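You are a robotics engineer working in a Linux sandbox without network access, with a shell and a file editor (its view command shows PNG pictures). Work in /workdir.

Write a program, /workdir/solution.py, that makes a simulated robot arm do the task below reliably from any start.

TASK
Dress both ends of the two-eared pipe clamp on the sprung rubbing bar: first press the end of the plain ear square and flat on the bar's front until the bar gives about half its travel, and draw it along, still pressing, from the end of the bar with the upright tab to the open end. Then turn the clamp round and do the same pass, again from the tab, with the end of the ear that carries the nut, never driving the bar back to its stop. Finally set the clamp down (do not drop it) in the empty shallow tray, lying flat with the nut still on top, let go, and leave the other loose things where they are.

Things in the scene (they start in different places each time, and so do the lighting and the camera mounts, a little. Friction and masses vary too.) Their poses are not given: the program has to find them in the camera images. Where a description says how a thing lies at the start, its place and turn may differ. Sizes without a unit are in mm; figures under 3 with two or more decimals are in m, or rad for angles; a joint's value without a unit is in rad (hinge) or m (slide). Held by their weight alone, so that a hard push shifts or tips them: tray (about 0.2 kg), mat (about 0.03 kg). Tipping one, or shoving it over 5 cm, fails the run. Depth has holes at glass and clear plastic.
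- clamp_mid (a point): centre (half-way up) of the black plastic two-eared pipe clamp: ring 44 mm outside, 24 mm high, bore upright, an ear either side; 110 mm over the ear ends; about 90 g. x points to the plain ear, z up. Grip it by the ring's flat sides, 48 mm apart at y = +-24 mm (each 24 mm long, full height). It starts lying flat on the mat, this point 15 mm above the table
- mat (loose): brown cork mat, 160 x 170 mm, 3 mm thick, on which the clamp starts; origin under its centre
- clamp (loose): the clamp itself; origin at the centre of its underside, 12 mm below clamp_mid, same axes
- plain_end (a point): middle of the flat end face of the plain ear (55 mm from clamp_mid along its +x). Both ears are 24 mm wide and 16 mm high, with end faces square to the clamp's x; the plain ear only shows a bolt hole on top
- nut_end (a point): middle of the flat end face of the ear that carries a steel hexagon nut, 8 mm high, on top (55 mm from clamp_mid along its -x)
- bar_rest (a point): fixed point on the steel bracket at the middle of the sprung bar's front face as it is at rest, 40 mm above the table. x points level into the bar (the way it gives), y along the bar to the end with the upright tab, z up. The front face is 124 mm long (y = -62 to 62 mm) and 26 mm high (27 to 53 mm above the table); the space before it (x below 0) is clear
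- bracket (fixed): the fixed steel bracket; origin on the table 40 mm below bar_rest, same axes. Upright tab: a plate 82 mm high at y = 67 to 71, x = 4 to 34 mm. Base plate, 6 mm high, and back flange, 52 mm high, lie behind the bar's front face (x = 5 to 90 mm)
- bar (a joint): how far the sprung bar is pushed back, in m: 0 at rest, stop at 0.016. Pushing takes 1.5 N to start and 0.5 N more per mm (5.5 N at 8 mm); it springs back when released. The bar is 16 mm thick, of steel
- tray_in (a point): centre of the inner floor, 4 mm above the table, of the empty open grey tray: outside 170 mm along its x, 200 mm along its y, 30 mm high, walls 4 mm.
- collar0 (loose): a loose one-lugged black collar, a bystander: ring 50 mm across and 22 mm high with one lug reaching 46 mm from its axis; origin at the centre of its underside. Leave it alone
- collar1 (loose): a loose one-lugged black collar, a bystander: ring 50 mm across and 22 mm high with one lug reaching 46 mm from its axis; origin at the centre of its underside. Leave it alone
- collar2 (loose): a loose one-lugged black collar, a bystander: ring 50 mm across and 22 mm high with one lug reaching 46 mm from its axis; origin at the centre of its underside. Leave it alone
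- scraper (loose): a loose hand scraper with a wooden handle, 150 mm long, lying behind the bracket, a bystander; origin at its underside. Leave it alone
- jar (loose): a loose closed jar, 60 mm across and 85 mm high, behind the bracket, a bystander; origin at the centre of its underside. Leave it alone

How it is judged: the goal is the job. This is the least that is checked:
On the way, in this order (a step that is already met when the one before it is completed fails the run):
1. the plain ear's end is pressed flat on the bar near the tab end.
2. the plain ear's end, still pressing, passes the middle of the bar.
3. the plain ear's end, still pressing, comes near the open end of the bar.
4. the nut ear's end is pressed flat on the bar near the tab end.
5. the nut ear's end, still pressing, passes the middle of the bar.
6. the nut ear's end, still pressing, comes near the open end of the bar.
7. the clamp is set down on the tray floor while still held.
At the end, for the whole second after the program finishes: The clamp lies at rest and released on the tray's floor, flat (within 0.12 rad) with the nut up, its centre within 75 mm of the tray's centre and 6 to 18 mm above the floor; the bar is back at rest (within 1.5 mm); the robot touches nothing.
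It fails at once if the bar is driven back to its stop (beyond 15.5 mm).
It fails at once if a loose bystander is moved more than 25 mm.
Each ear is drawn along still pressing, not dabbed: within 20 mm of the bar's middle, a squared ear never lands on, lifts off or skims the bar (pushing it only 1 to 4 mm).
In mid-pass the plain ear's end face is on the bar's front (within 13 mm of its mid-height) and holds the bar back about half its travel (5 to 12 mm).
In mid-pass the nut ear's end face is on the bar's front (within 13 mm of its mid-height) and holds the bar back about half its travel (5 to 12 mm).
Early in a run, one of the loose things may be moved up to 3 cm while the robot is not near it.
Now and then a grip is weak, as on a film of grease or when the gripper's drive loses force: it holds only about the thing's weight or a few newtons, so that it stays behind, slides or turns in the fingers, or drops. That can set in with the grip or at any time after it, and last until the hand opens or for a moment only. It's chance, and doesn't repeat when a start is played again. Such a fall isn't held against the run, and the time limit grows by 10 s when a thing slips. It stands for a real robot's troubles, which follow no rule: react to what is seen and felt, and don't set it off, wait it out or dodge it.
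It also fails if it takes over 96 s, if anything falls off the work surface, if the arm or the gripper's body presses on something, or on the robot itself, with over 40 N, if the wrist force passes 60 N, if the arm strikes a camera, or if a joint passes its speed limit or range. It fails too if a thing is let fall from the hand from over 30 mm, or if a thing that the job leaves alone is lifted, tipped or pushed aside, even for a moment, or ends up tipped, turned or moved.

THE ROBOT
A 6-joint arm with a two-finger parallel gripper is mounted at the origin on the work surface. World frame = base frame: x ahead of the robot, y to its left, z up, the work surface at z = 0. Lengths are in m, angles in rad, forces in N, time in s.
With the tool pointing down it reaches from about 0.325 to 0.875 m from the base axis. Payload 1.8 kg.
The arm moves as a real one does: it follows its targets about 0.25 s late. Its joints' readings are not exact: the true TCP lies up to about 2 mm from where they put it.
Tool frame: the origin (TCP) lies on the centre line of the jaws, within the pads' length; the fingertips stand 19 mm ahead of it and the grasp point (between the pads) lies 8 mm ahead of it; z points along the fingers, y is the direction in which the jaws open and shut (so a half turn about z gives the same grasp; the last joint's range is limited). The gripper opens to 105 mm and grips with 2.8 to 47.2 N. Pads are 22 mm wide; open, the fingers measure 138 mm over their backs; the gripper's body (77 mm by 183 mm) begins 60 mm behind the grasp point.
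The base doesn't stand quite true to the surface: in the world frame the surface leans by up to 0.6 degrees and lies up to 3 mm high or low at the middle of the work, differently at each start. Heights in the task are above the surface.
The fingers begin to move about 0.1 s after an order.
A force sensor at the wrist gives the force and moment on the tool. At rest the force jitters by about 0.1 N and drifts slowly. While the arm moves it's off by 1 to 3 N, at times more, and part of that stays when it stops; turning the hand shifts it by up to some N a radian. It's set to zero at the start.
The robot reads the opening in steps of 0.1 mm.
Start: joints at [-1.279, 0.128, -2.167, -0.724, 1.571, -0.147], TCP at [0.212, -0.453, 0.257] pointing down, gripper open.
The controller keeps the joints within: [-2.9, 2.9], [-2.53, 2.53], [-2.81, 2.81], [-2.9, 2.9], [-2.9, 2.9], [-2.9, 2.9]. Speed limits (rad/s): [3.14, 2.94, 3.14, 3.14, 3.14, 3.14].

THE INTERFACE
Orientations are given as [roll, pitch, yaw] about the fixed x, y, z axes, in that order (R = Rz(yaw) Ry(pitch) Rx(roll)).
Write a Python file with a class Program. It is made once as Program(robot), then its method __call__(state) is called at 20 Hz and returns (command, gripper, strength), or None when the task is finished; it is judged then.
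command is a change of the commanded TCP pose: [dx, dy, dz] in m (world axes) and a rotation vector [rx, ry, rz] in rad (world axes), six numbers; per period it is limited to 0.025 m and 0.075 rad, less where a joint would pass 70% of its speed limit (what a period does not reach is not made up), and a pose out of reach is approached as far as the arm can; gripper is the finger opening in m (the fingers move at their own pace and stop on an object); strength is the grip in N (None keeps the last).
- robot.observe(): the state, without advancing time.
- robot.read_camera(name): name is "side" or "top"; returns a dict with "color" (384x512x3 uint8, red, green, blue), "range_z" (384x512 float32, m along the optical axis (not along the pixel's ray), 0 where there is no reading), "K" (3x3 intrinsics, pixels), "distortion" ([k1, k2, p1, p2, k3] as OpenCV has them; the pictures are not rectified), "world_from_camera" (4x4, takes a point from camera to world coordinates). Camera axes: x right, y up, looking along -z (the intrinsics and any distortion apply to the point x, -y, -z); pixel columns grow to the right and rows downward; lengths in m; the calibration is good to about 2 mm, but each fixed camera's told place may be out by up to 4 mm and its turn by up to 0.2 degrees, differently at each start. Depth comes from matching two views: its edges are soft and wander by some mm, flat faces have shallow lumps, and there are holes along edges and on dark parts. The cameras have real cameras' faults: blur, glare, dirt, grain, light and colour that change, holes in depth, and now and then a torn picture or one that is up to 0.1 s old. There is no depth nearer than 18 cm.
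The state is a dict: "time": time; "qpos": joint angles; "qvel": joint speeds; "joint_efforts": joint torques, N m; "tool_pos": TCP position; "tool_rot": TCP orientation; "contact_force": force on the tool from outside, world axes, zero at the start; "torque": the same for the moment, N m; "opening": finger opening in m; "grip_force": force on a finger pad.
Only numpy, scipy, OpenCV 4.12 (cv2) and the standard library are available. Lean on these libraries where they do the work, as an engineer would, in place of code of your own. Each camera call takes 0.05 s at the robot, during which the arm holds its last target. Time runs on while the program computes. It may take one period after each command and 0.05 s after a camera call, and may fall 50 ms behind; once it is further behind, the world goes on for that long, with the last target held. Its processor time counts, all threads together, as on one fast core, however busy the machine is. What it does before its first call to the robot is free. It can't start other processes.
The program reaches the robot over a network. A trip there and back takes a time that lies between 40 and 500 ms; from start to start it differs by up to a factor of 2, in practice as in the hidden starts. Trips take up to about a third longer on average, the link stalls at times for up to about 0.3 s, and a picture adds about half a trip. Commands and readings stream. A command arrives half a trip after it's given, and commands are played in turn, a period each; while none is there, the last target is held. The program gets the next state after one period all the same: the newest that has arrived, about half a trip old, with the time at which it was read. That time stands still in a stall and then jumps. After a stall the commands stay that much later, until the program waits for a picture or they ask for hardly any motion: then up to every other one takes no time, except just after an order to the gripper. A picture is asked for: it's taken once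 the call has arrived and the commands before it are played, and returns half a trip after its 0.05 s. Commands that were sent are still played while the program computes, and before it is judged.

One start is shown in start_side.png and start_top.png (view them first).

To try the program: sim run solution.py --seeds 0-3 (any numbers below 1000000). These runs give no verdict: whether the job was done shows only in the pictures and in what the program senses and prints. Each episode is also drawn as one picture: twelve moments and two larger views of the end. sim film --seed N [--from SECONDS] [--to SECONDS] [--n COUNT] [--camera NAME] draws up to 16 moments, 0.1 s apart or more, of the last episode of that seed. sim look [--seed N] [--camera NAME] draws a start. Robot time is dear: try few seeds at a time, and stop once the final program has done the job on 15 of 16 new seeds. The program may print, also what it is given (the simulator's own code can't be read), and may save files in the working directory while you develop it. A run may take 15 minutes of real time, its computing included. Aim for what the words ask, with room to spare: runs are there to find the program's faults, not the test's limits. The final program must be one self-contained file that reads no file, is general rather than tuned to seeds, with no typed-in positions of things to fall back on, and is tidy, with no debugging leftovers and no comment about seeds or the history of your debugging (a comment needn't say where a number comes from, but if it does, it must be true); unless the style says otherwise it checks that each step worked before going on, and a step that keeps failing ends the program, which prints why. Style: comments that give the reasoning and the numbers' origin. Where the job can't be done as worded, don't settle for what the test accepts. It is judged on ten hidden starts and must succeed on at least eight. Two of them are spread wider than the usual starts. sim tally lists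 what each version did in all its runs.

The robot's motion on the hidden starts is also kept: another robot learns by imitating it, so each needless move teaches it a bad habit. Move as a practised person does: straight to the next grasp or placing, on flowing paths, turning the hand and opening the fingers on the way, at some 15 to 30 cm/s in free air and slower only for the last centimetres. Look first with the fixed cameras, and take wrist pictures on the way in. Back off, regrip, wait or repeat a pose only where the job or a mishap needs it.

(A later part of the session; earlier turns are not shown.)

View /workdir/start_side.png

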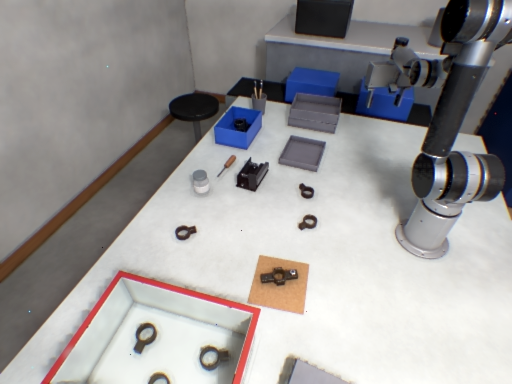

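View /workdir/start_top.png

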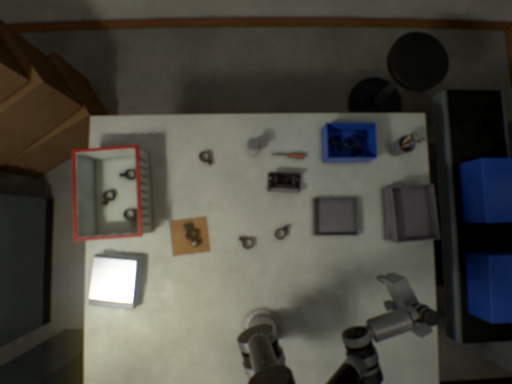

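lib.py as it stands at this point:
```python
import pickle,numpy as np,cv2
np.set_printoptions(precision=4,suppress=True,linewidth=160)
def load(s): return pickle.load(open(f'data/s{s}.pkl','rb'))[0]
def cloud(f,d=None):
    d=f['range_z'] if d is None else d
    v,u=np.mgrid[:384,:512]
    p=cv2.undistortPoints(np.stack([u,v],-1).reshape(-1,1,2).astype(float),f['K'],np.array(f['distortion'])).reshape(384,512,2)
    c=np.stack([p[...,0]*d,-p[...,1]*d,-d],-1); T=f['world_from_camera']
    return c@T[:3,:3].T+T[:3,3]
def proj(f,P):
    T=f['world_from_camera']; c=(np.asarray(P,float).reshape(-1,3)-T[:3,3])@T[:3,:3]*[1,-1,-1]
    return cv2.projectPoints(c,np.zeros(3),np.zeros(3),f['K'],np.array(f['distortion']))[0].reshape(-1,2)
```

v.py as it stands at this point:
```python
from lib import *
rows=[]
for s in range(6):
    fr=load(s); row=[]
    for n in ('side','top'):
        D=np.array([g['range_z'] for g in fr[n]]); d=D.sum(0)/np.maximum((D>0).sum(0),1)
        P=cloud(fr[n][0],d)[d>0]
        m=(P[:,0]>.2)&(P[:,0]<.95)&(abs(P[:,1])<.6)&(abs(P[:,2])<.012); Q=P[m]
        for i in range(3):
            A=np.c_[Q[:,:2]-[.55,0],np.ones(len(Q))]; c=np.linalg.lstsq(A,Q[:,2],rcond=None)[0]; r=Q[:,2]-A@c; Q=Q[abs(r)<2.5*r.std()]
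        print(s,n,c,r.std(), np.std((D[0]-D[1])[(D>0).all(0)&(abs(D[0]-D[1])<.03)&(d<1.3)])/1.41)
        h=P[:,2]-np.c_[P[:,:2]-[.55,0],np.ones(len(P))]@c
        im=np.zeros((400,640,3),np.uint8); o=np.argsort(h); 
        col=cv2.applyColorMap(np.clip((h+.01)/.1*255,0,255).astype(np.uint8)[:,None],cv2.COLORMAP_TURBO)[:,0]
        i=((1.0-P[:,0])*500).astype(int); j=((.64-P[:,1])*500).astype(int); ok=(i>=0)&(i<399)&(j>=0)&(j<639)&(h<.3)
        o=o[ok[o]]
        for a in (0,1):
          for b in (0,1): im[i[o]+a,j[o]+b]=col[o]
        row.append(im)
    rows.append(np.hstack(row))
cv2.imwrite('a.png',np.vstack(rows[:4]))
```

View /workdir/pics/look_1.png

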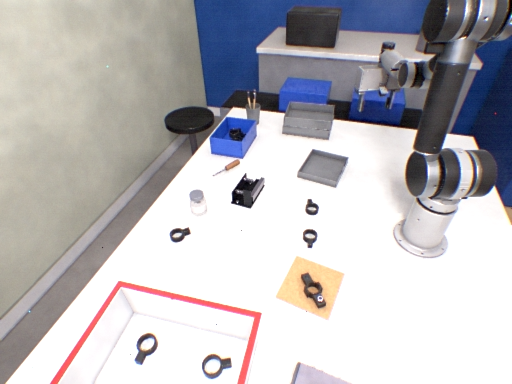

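```bash
cd /workdir; cat >> lib.py <<'E'
def prep(frs):
    D=np.array([g['range_z'] for g in frs]); d=D.sum(0)/np.maximum((D>0).sum(0),1)
    P=cloud(frs[0],d); ok=d>0
    m=ok&(P[...,0]>.2)&(P[...,0]<.95)&(abs(P[...,1])<.6)&(abs(P[...,2])<.012); Q=P[m]
    for i in range(3):
        A=np.c_[Q[:,:2],np.ones(len(Q))]; c=np.linalg.lstsq(A,Q[:,2],rcond=None)[0]; r=Q[:,2]-A@c; Q=Q[abs(r)<2.5*r.std()]
    P[...,2]-=P[...,0]*c[0]+P[...,1]*c[1]+c[2]
    return P,ok,c,np.mean([g['color'] for g in frs],0)
def rect(f,img,c,pose,z,xs,ys):
    X,Y=np.meshgrid(xs,ys,indexing='ij'); cs,sn=np.cos(pose[2]),np.sin(pose[2])
    x=pose[0]+cs*X-sn*Y; y=pose[1]+sn*X+cs*Y
    uv=proj(f,np.stack([x,y,z+c[0]*x+c[1]*y+c[2]],-1)).reshape(X.shape+(2,)).astype(np.float32)
    return cv2.remap(img.astype(np.float32),uv[...,0],uv[...,1],cv2.INTER_CUBIC)
E
cat > v.py <<'E'
from lib import *
from scipy.optimize import least_squares
B=np.array([[0,16,-62,62,27,53],[16,32,-62,62,27,53],[4,34,67,71,0,82],[85,90,-70,70,0,52],[30,85,-48,-36,34,46],[30,85,36,48,34,46]])/1e3
def sdf(p):
    q=abs(p[:,None]-(B[:,::2]+B[:,1::2])/2)-(B[:,1::2]-B[:,::2])/2
    return (np.linalg.norm(np.maximum(q,0),axis=2)+np.minimum(q.max(2),0)).min(1)
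def loc(P,p):
    c,s=np.cos(p[2]),np.sin(p[2]); d=P[:,:2]-p[:2]
    return np.c_[d@[c,s],d@[-s,c],P[:,2]]
init={0:(.635,-.07,-.2),1:(.685,.085,.17),2:(.635,.07,-.2),3:(.645,.03,0),4:(.6,.07,-.2),5:(.63,-.06,0)}
acc={'side':[],'top':[]}; ims=[]
for s in range(6):
    fr=load(s); row=[]
    for n in ('top','side'):
        P,ok,c,col=prep(fr[n]); p=np.array(init[s]) if n=='top' else p
        for it in range(3):
            Q=P[ok]; L=loc(Q,p); m=(L[:,0]>-.03)&(L[:,0]<.105)&(abs(L[:,1])<.1)&(L[:,2]>.025)&(L[:,2]<.1)
            p=least_squares(lambda p:sdf(loc(Q[m],p)),p,loss='soft_l1',f_scale=.003,x_scale=[1,1,15]).x
        print(s,n,p)
        L=loc(Q,p); acc[n].append(L[(L[:,0]>-.03)&(L[:,0]<.11)&(abs(L[:,1])<.1)])
        r=rect(fr[n][0],col,c,p,.053,np.arange(.13,-.04,-.0005),np.arange(.1,-.1,-.0005))
        r=np.ascontiguousarray((255*np.clip(r/r.max(),0,1)**.6).astype(np.uint8)[...,::-1])
        cv2.rectangle(r,(200-124,260),(200+124,260-32),(0,0,255),1); row.append(r)
    ims.append(np.hstack(row))
cv2.imwrite('b.png',np.hstack([np.vstack(ims[:3]),np.vstack(ims[3:])]))
rows=[]
for n in acc:
    L=np.vstack(acc[n])*1e3; a=np.zeros((560,800,3),np.uint8); b=np.zeros((560,600,3),np.uint8)
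    for x,y,z in L[np.argsort(L[:,2])]:
        cc=cv2.applyColorMap(np.uint8([[np.clip((z+10)*2.55,0,255)]]),cv2.COLORMAP_TURBO)[0,0].tolist()
        cv2.circle(a,(int(400-4*y),int(440-4*x)),2,cc,-1)
        if abs(y)<55: cv2.circle(b,(int(140+4*x),int(480-4*z)),1,(255,255,255) if abs(y)<28 else (0,160,255),-1)
    for k in B*1e3:
        cv2.rectangle(a,(int(400-4*k[2]),int(440-4*k[0])),(int(400-4*k[3]),int(440-4*k[1])),(255,255,255),1)
        cv2.rectangle(b,(int(140+4*k[0]),int(480-4*k[4])),(int(140+4*k[1]),int(480-4*k[5])),(0,255,0),1)
    rows.append(np.hstack([a,b]))
cv2.imwrite('a.png',np.vstack(rows))
E
python3 v.py
```

View /workdir/a.png

View /workdir/b.png

```text
0 top [ 0.634  -0.0664 -0.196 ]
0 side [ 0.6274 -0.0707 -0.1889]
1 top [0.6796 0.0813 0.1908]
1 side [0.6816 0.0714 0.1486]
2 top [ 0.6289  0.0695 -0.1849]
2 side [ 0.6291  0.068  -0.1782]
3 top [0.6474 0.0263 0.0136]
3 side [0.6486 0.0243 0.0129]
4 top [ 0.5851  0.1062 -0.1767]
4 side [ 0.5872  0.1016 -0.1674]
5 top [ 0.588  -0.0546 -0.086 ]
5 side [ 0.59   -0.056  -0.1139]
```

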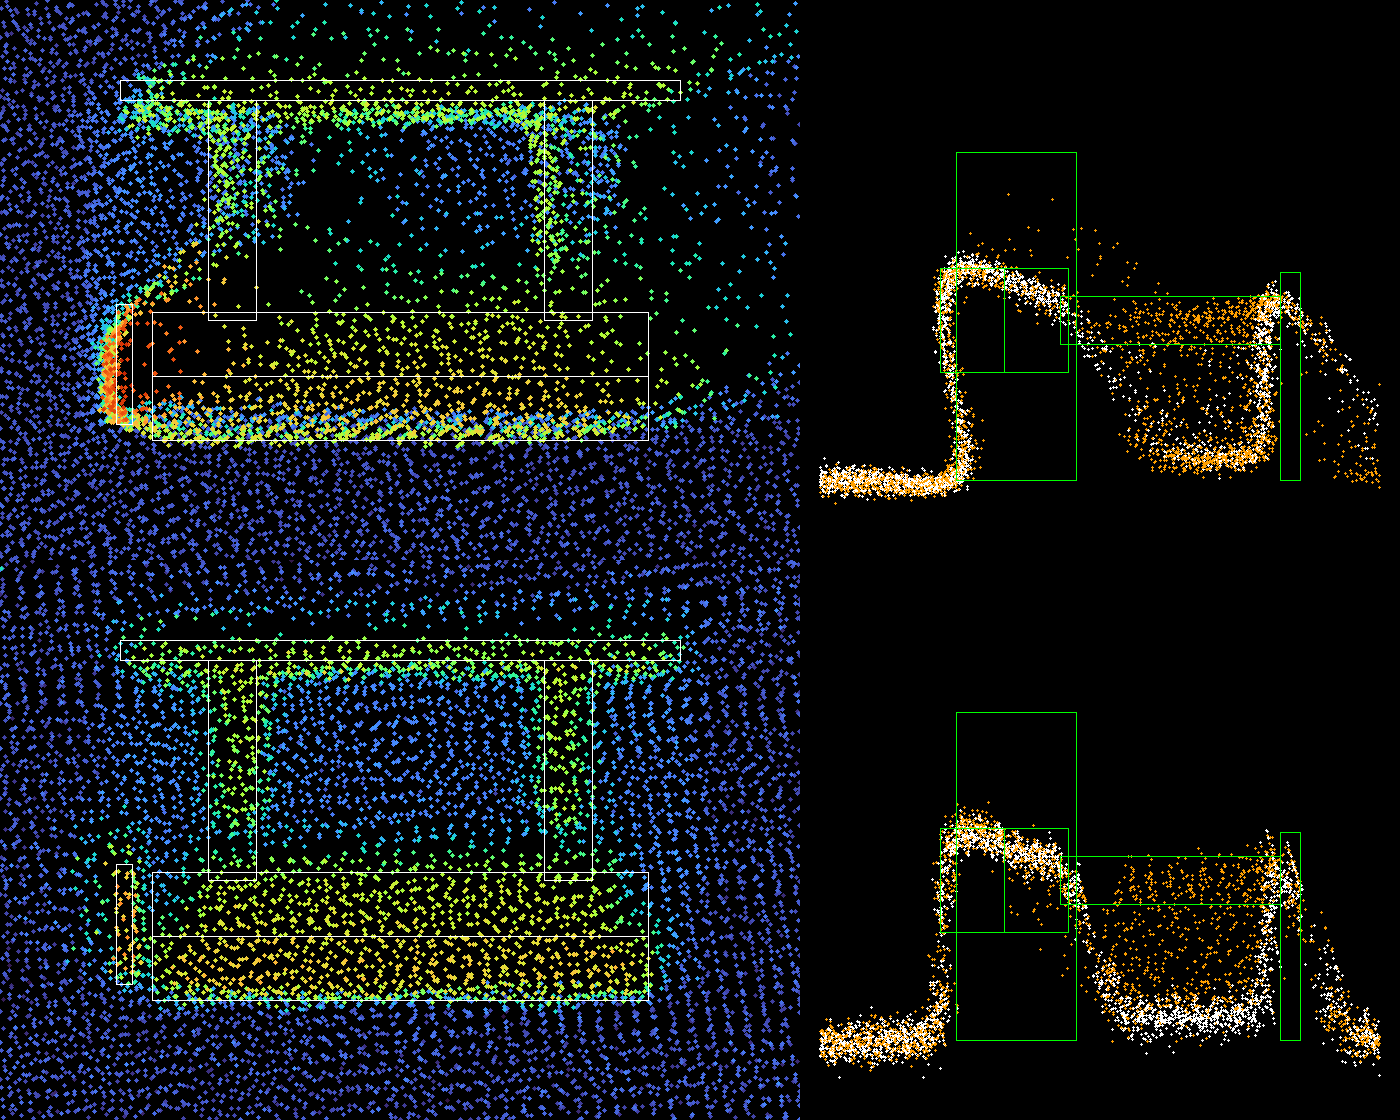

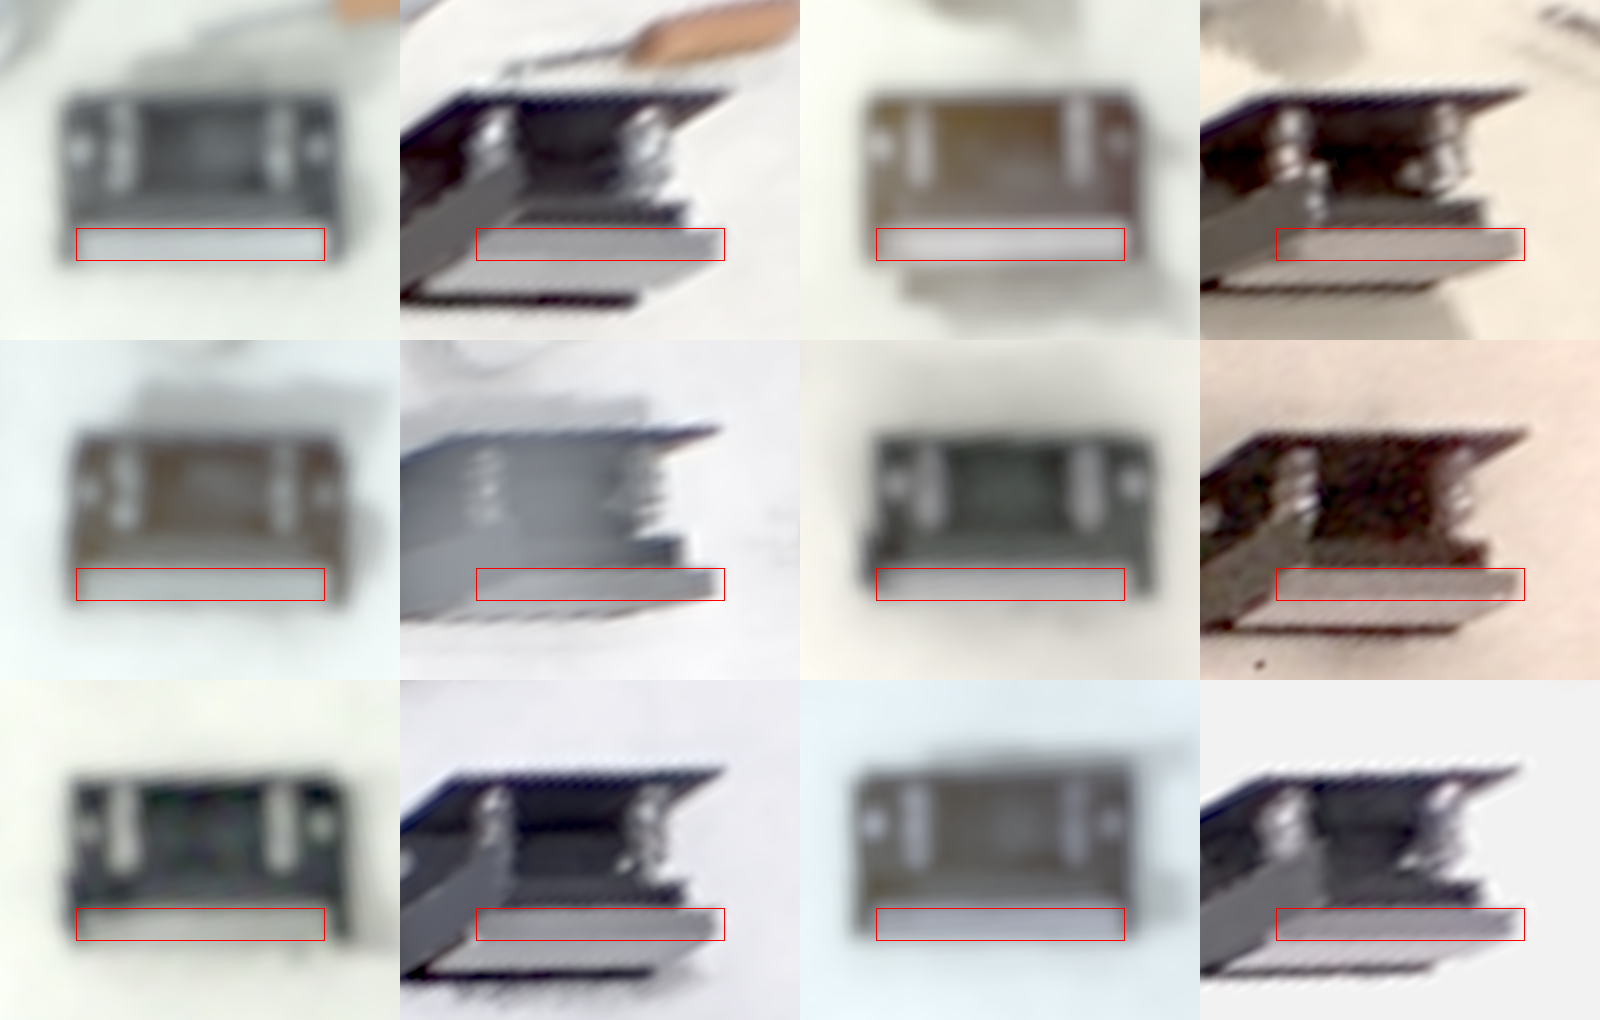

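```bash
cd /workdir; cat > part_see.py <<'E'
"""Dress both ears of a pipe clamp on a sprung bar, then lay the clamp in a tray.

Plan: find clamp, bracket and tray with the two fixed cameras; grip the ring from above; for each
ear, feel for the bar near the tab, push it back 8 mm and draw the ear along; put the clamp down.

The cameras place the bar only to some mm, too coarse for a 5 to 12 mm window, so its direction is
taken from the pictures and its depth from the wrist force. The ears lie along the tool's x and the
bar roughly faces the robot, so a half turn would mostly need the last joint at pi, past its limit
of 2.9: the clamp is then stood on the table and taken again from the other side.

Units are m, rad, N and s. A flat pose is (x, y, yaw); a hand pose is (x, y, z, yaw), pointing down.
"""
import cv2
import numpy as np
from scipy.optimize import least_squares
from scipy.special import expit

cv2.setNumThreads(1)

# ---------------------------------------------------------------- shapes
# Sizes are the task's, except those marked "seen", which were read off the camera pictures.
EAR_REACH, EAR_HALF_WIDTH = 0.055, 0.012
CLAMP_HEIGHT, CLAMP_WIDTH = 0.024, 0.048
RING_RADIUS = 0.022
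BORE_RADIUS = 0.016                      # seen
NUT_X, NUT_RADIUS, NUT_TOP = 0.039, 0.009, 0.028     # place and radius seen
MAT_TOP, TRAY_FLOOR, BAR_HEIGHT = 0.003, 0.004, 0.040
TRAY_WALL = (0.083, 0.098)               # half sizes, to the middle of the wall
BRACKET_BOXES = 1e-3 * np.array([        # x, y and z ranges in the bracket's frame
    [0, 16, -62, 62, 27, 53],            # bar
    [16, 30, -56, 56, 27, 47],           # block behind the bar (seen)
    [30, 82, 34, 46, 30, 44],            # springs (seen)
    [30, 82, -46, -34, 30, 44],
    [82, 88, -70, 70, 0, 50],            # back flange (seen)
    [4, 34, 67, 71, 0, 82]])             # tab

# Plan-view maps cover the arm's reach in front of it, with cells of about one top-camera pixel.
CELL = 0.004
MAP_X, MAP_Y = np.arange(0.16, 0.92, CELL), np.arange(-0.62, 0.62, CELL)
MAP_XY = np.stack(np.meshgrid(MAP_X, MAP_Y, indexing="ij"), -1)


def wrap(angle, period=2 * np.pi):
    return (angle + period / 2) % period - period / 2


def turn(yaw):
    c, s = np.cos(yaw), np.sin(yaw)
    return np.array([[c, -s], [s, c]])


def to_local(xy, pose):
    return (xy - pose[:2]) @ turn(pose[2])


def to_world(xy, pose):
    return np.asarray(xy) @ turn(pose[2]).T + pose[:2]


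def box_distance(points, centre, half):
    """Signed distance to a box with its sides along the axes, negative inside."""
    q = np.abs(points - centre) - half
    return np.linalg.norm(np.maximum(q, 0), axis=-1) + np.minimum(q.max(-1), 0)


def ring_distance(xy):
    radius = np.linalg.norm(xy, axis=-1)
    outside = np.minimum(radius - RING_RADIUS, box_distance(xy, 0, (0.012, CLAMP_WIDTH / 2)))
    return np.maximum(outside, BORE_RADIUS - radius)


def clamp_distance(xy):
    """Signed distance to the clamp's outline in plan view."""
    ears = np.maximum(box_distance(xy, 0, (EAR_REACH, EAR_HALF_WIDTH)),
                      BORE_RADIUS - np.linalg.norm(xy, axis=-1))
    return np.minimum(ears, ring_distance(xy))


def bracket_distance(points):
    """Signed distance to the bracket, in plan view for 2-D points and in space for 3-D ones."""
    n = 2 * points.shape[-1]
    low, high = BRACKET_BOXES[:, 0:n:2], BRACKET_BOXES[:, 1:n:2]
    return box_distance(points[..., None, :], (low + high) / 2, (high - low) / 2).min(-1)


def tray_distance(xy):
    """Signed distance to the tray's wall, which the soft depth edges widen to some 10 mm."""
    return np.abs(box_distance(xy, 0, TRAY_WALL)) - 0.005


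class Template:
    """Matched filter on a plan-view map: mean inside an outline less mean in a band round it."""

    def __init__(self, distance, radius, band, yaws):
        axis = CELL * np.arange(-round(radius / CELL), round(radius / CELL) + 1)
        xy = np.stack(np.meshgrid(axis, axis, indexing="ij"), -1)
        self.yaws, self.kernels = yaws, []
        for yaw in yaws:
            d = distance(xy @ turn(yaw))
            inside, around = expit(-d / 0.001), (d > CELL) & (d < band)
            self.kernels.append(np.float32(inside / inside.sum() - around / around.sum()))

    def match(self, feature, allowed):
        """Best flat pose among the allowed map cells, and its score (1 for a perfect match)."""
        x, y, w, h = cv2.boundingRect(np.uint8(allowed))
        pad = len(self.kernels[0]) // 2
        patch = np.pad(np.float32(feature), pad)[y:y + h + 2 * pad, x:x + w + 2 * pad]
        scores = np.array([cv2.matchTemplate(patch, k, cv2.TM_CCORR) for k in self.kernels])
        scores *= allowed[y:y + h, x:x + w]
        k, i, j = np.unravel_index(scores.argmax(), scores.shape)
        return np.array([MAP_X[y + i], MAP_Y[x + j], self.yaws[k]]), float(scores.max())


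def grow(mask, cells):
    disc = cv2.getStructuringElement(cv2.MORPH_ELLIPSE, (2 * cells + 1,) * 2)
    return cv2.dilate(np.uint8(mask), disc) > 0


# ---------------------------------------------------------------- seeing
class Camera:
    """A fixed camera: its pixel rays, and the table plane as this camera sees it.

    Heights are taken from each camera's own plane, which cancels most of its mounting error.
    """

    def __init__(self, frame):
        self.K, self.distortion = np.array(frame["K"], float), np.array(frame["distortion"], float)
        pose = np.array(frame["world_from_camera"], float)
        self.rotation, self.origin = pose[:3, :3], pose[:3, 3]
        depth = frame["range_z"]
        flat = np.dstack(cv2.initInverseRectificationMap(
            self.K, self.distortion, np.eye(3), np.eye(3), depth.shape[::-1], cv2.CV_32FC1))
        self.rays = np.dstack([flat * (1, -1), -np.ones(depth.shape)]) @ self.rotation.T
        p = (self.origin + self.rays * depth[..., None])[::2, ::2][depth[::2, ::2] > 0]
        p = p[(np.abs(p[:, 0] - 0.55) < 0.3) & (np.abs(p[:, 1]) < 0.5) & (np.abs(p[:, 2]) < 0.025)]
        rows, keep = np.c_[p[:, :2], np.ones(len(p))], np.ones(len(p), bool)
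        for _ in range(4):               # things on the table drop out as outliers
            self.plane = np.linalg.lstsq(rows[keep], p[keep, 2], rcond=None)[0]
            error = p[:, 2] - rows @ self.plane
            keep = np.abs(error) < 2.5 * error[keep].std()
        # From here on z means height above that plane.
        self.eye = self.origin - (0, 0, self.plane @ (*self.origin[:2], 1))
        self.rays[..., 2] -= self.rays[..., :2] @ self.plane[:2]
        self.map_pixels = self.project(MAP_XY, 0.015)

    def project(self, xy, height):
        """Pixel of each point that stands `height` above the table."""
        z = height + xy @ self.plane[:2] + self.plane[2]
        p = (np.concatenate([xy, z[..., None]], -1) - self.origin) @ self.rotation
        x, y = -p[..., 0] / p[..., 2], p[..., 1] / p[..., 2]
        k1, k2, p1, p2, k3 = self.distortion
        r2 = np.minimum(x * x + y * y, 1.5)      # the lens model only holds inside the picture
        gain = 1 + r2 * (k1 + r2 * (k2 + r2 * k3))
        u = x * gain + 2 * p1 * x * y + p2 * (r2 + 2 * x * x)
        v = y * gain + 2 * p2 * x * y + p1 * (r2 + 2 * y * y)
        return np.float32(np.stack([u, v], -1) * np.diag(self.K)[:2] + self.K[:2, 2])


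class View:
    """What one camera sees now. With three frames the median removes a torn one."""

    def __init__(self, camera, frames):
        self.camera = camera
        # Red shows the black clamp best against the brown mat.
        red = np.float32([f["color"][..., 0] for f in frames])
        self.red = red[0] if len(red) < 3 else red.sum(0) - red.min(0) - red.max(0)
        depths = np.array([f["range_z"] for f in frames])
        count = (depths > 0).sum(0)
        depth = depths.sum(0) / np.maximum(count, 1)
        self.valid = (count > 0) & (depths.max(0) - depth < 0.02)
        self.points = camera.eye + camera.rays * depth[..., None]
        self.height = np.float32(self.points[..., 2] * self.valid)
        # Pixels on the arm, a bin or the bracket say nothing about a clamp lying behind them.
        self.hidden = grow(self.height > 0.045, 2)

    def plan(self, image, pixels=None):
        """Resample an image, by default on the map at the height of the clamp's middle."""
        pixels = self.camera.map_pixels if pixels is None else pixels
        return cv2.remap(np.float32(image), pixels, None, cv2.INTER_LINEAR)


def height_map(views):
    """Mean height of the depth points round each map cell."""
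    p = np.vstack([v.points[v.valid] for v in views])
    i, j = np.rint((p[:, :2] - MAP_XY[0, 0]) / CELL).astype(int).T
    keep = (i >= 0) & (i < len(MAP_X)) & (j >= 0) & (j < len(MAP_Y)) & (np.abs(p[:, 2] - 0.1) < 0.13)
    index, shape = (i * len(MAP_Y) + j)[keep], MAP_XY.shape[:2]
    total, count = (cv2.GaussianBlur(np.bincount(index, w, np.prod(shape)).reshape(shape), (5, 5), 0.7)
                    for w in (p[keep, 2], np.ones(len(index))))
    return total / np.maximum(count, 0.05)


def fit_bracket(view, pose):
    """Fit the bracket's boxes to one camera's depth points."""
    points = view.points[view.valid & (view.height > 0.025) & (view.height < 0.09)]
    points = points[np.linalg.norm(points[:, :2] - pose[:2], axis=1) < 0.15]

    def gaps(p, pts):
        return bracket_distance(np.c_[to_local(pts[:, :2], p), pts[:, 2]])

    points = points[gaps(pose, points) < 0.015]
    if len(points) < 150:                # a clear view gives several hundred
        return None
    return least_squares(gaps, pose, args=(points,), loss="soft_l1", f_scale=0.003,
                         x_scale=(1, 1, 15), max_nfev=12).x


def bar_direction(views, pose):
    """The bar's yaw from the colour pictures, whose edges are far steadier than the depth's.

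    Bar, block, flange, base and even their shadows have edges along the bar, and level lines keep
    their direction when a picture is laid out on a level plane. So the right yaw is the one at
    which the picture, averaged along the bar, keeps the sharpest steps.
    """
    across, along = np.arange(-0.025, 0.105, 0.001), np.arange(-0.056, 0.0561, 0.002)
    grid = np.stack(np.meshgrid(across, along, indexing="ij"), -1)
    yaws = pose[2] + np.linspace(-0.08, 0.08, 17)
    sharpness = np.zeros(len(yaws))
    for view in views:
        steps = []
        for yaw in yaws:
            pixels = view.camera.project(to_world(grid, (*pose[:2], yaw)), 0.05)
            profile = cv2.remap(view.red, pixels, None, cv2.INTER_CUBIC).mean(1)
            steps.append(np.sum((profile[3:] - profile[:-3]) ** 2))
        sharpness += np.array(steps) / max(steps)
    top = np.abs(yaws - yaws[sharpness.argmax()]) < 0.035
    a, b, _ = np.polyfit(yaws[top], sharpness[top], 2)
    return float(np.clip(-b / (2 * a), yaws[0], yaws[-1]))


def clamp_evidence(views):
    """Map of how much each cell looks like black plastic standing some 2 cm high, 0 to 1."""
    total, weight = 0.0, 0.0
    for view in views:
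        red = view.plan(view.red)
        # Closing with a 76 mm square wipes out the clamp and leaves what it lies on.
        ground = cv2.morphologyEx(cv2.blur(red, (3, 3)), cv2.MORPH_CLOSE, np.ones((19, 19)))
        dark = np.clip((1 - red / np.maximum(ground, 1)) / 0.5, 0, 1)
        seen = view.plan(~view.hidden)
        ranged = seen * view.plan(view.valid)
        total = total + seen * dark + ranged * np.clip(view.plan(view.height) / 0.02, 0, 1)
        weight = weight + seen + ranged
    return total / np.maximum(weight, 0.5)


def fit_clamp(view, pose, base):
    """Fit the clamp, lying flat at height `base`, to one camera's brightness and height images.

    Each image is explained as ground + clamp's silhouette + a spot on either ear, with free levels,
    so lighting and lens dirt do not matter. The nut is the spot that is brighter and higher.
    Returns the pose, the evidence that the nut is on its -x side, and the share of the images'
    variance that the model explains; None if much of the clamp is hidden.
    """
    camera = view.camera
    u, v = np.rint(camera.project(pose[:2], base + CLAMP_HEIGHT / 2)).astype(int)
    window = np.s_[max(v - 40, 0):max(v + 40, 0), max(u - 40, 0):max(u + 40, 0)]
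    rays = camera.rays[window]
    levels = base + np.array([0.001, 0.004, 0.012, 0.020, 0.023, NUT_TOP - 0.002])
    # Where each pixel's ray crosses these levels.
    cuts = camera.eye[:2] + rays[..., :2] / rays[..., 2:] * (levels - camera.eye[2])[:, None, None, None]
    gap = clamp_distance(to_local(cuts[2], pose))
    use = (gap < 0.018) & ~view.hidden[window]
    if (use & (gap < 0)).sum() < max(0.7 * (gap < 0).sum(), 50):
        return None
    cuts, ranged = cuts[:, use], view.valid[window][use]
    red, height = view.red[window][use], view.height[window][use]
    # Weights: the misfit left after a good fit is about a third of the brightness spread, and 4 mm.
    channels = [(red / (0.35 * red.std() + 1e-6), np.ones(len(red))), (height / 0.004, 1.0 * ranged)]

    def explain(p):
        xy = to_local(cuts, p)
        outline = np.minimum(clamp_distance(xy[1:4]).min(0), ring_distance(xy[[0, 4]]).min(0))
        spots = [np.linalg.norm(xy[5] - (x, 0), axis=-1) - NUT_RADIUS for x in (-NUT_X, NUT_X)]
        basis = np.c_[np.ones(len(red)), expit(-np.c_[outline, spots[0], spots[1]] / 0.0018)]
        misfit, nut = [], 0.0
        for values, weight in channels:
            a, b = basis * weight[:, None], values * weight
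            level = np.linalg.solve(a.T @ a + 0.01 * np.eye(4), a.T @ b)
            misfit.append(b - a @ level)
            nut += (level[2] - level[3]) * np.sqrt(min(a[:, 2].sum(), a[:, 3].sum()))
        return np.concatenate(misfit), nut

    fit = least_squares(lambda p: explain(p)[0], pose, x_scale=(1, 1, 25), ftol=1e-3, max_nfev=10)
    spread = sum(np.sum((w * (values - values @ w / max(w.sum(), 1))) ** 2) for values, w in channels)
    return fit.x, explain(fit.x)[1], 1 - 2 * fit.cost / spread
E
cat > t_see.py <<'E'
import sys,time,glob,pickle
exec(open('part_see.py').read())
np.set_printoptions(precision=4,suppress=True,linewidth=170)
TB=Template(bracket_distance,.14,.02,np.arange(-.9,.91,.1))
TT=Template(tray_distance,.15,.02,np.arange(0,np.pi,np.pi/36))
TC=Template(clamp_distance,.075,.016,np.arange(0,np.pi,np.pi/20))
R=np.linalg.norm(MAP_XY,axis=-1); reach=(R>.3)&(R<.85)
for fn in sys.argv[1:]:
    fr=pickle.load(open(fn,'rb'))[0]; t0=time.process_time()
    V=[View(Camera(fr[n][0]),fr[n][:3]) for n in ('top','side')]
    t1=time.process_time()
    H=height_map(V)
    def two(T,f):
        p,s=T.match(f,reach); p2,s2=T.match(f,reach&(np.linalg.norm(MAP_XY-p[:2],axis=-1)>.1)); return p,s,s2
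    b,sb,sb2=two(TB,np.clip(H/.04,0,1)*~grow(H>.075,3))
    t,st,st2=two(TT,np.clip(H/.018,0,1)*~grow(H>.045,3))
    c,sc,sc2=two(TC,clamp_evidence(V))
    t2=time.process_time()
    fb=[fit_bracket(v,b) for v in V]; m=np.mean(fb,0)
    t3=time.process_time()
    print(fn,'br %.2f %.2f tray %.2f %.2f clamp %.2f %.2f'%(sb,sb2,st,st2,sc,sc2),t)
    print('   ',fb[0],fb[1],'yaw',np.array([bar_direction([v],m) for v in V]+[bar_direction(V,m)]))
    t4=time.process_time()
    for v in V: print('   ',c,*[np.round(a,4) for a in fit_clamp(v,c,.003)])
    print('   t',np.diff([t0,t1,t2,t3,t4,time.process_time()]))
E
OMP_NUM_THREADS=1 OPENBLAS_NUM_THREADS=1 python3 t_see.py data/s?.pkl
```

```text
data/s0.pkl br 0.64 0.41 tray 0.57 0.19 clamp 0.51 0.44 [0.516  0.276  2.8798]
    [ 0.6349 -0.0661 -0.1952] [ 0.6285 -0.0711 -0.1859] yaw [-0.1868 -0.175  -0.1786]
    [ 0.456  -0.344   2.6704] [ 0.4581 -0.3427  2.632 ] -33.1299 0.7333
    [ 0.456  -0.344   2.6704] [ 0.4528 -0.3425  2.6506] -18.0262 0.7081
   t [0.3539 0.3831 0.0949 0.0919 0.1071]
data/s1.pkl br 0.66 0.37 tray 0.45 0.15 clamp 0.57 0.42 [0.352 0.296 0.   ]
    [0.681  0.0803 0.1777] [0.6834 0.0723 0.169 ] yaw [0.1857 0.1829 0.1836]
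    [ 0.452 -0.408  1.885] [ 0.4506 -0.406   1.975 ] 12.832 0.7935
    [ 0.452 -0.408  1.885] [ 0.4519 -0.4104  1.9684] 6.0782 0.8207
   t [0.2647 0.3323 0.0637 0.0617 0.089 ]
data/s2.pkl br 0.65 0.39 tray 0.58 0.18 clamp 0.55 0.47 [0.524  0.288  2.9671]
    [ 0.6295  0.0706 -0.1681] [ 0.6307  0.0677 -0.1679] yaw [-0.1631 -0.1567 -0.1582]
    [ 0.552  -0.248   0.6283] [ 0.5501 -0.2466  0.7063] -22.7631 0.7366
    [ 0.552  -0.248   0.6283] [ 0.5524 -0.2441  0.7004] -9.4611 0.7402
   t [0.1839 0.2757 0.0579 0.0679 0.0828]
data/s3.pkl br 0.66 0.40 tray 0.55 0.17 clamp 0.54 0.48 [0.376 0.32  0.   ]
    [0.6492 0.026  0.0247] [0.6498 0.0243 0.0258] yaw [0.0354 0.0385 0.0377]
    [ 0.392  -0.276   0.4712] [ 0.3933 -0.2732  0.4793] 20.6429 0.7273
    [ 0.392  -0.276   0.4712] [ 0.3917 -0.2714  0.4562] 10.0293 0.7445
   t [0.2079 0.2733 0.0592 0.0618 0.0822]
data/s4.pkl br 0.66 0.40 tray 0.55 0.22 clamp 0.58 0.45 [0.532 0.352 0.   ]
    [ 0.5866  0.1058 -0.1619] [ 0.588   0.101  -0.1669] yaw [-0.1684 -0.1642 -0.165 ]
    [ 0.512 -0.176  1.885] [ 0.5097 -0.1737  1.9277] 21.9513 0.7205
    [ 0.512 -0.176  1.885] [ 0.5135 -0.1754  1.9483] 17.8412 0.7917
   t [0.1653 0.26   0.056  0.0697 0.0976]
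data/s5.pkl br 0.67 0.37 tray 0.54 0.16 clamp 0.66 0.47 [ 0.372  -0.312   2.9671]
    [ 0.5898 -0.0521 -0.0879] [ 0.5913 -0.0556 -0.1128] yaw [-0.0601 -0.0807 -0.0779]
    [0.316  0.312  2.1991] [0.3162 0.3111 2.1952] -40.359 0.6956
    [0.316  0.312  2.1991] [0.3163 0.3109 2.2168] -33.5534 0.8857
   t [0.1906 0.2891 0.0574 0.0655 0.0884]
```

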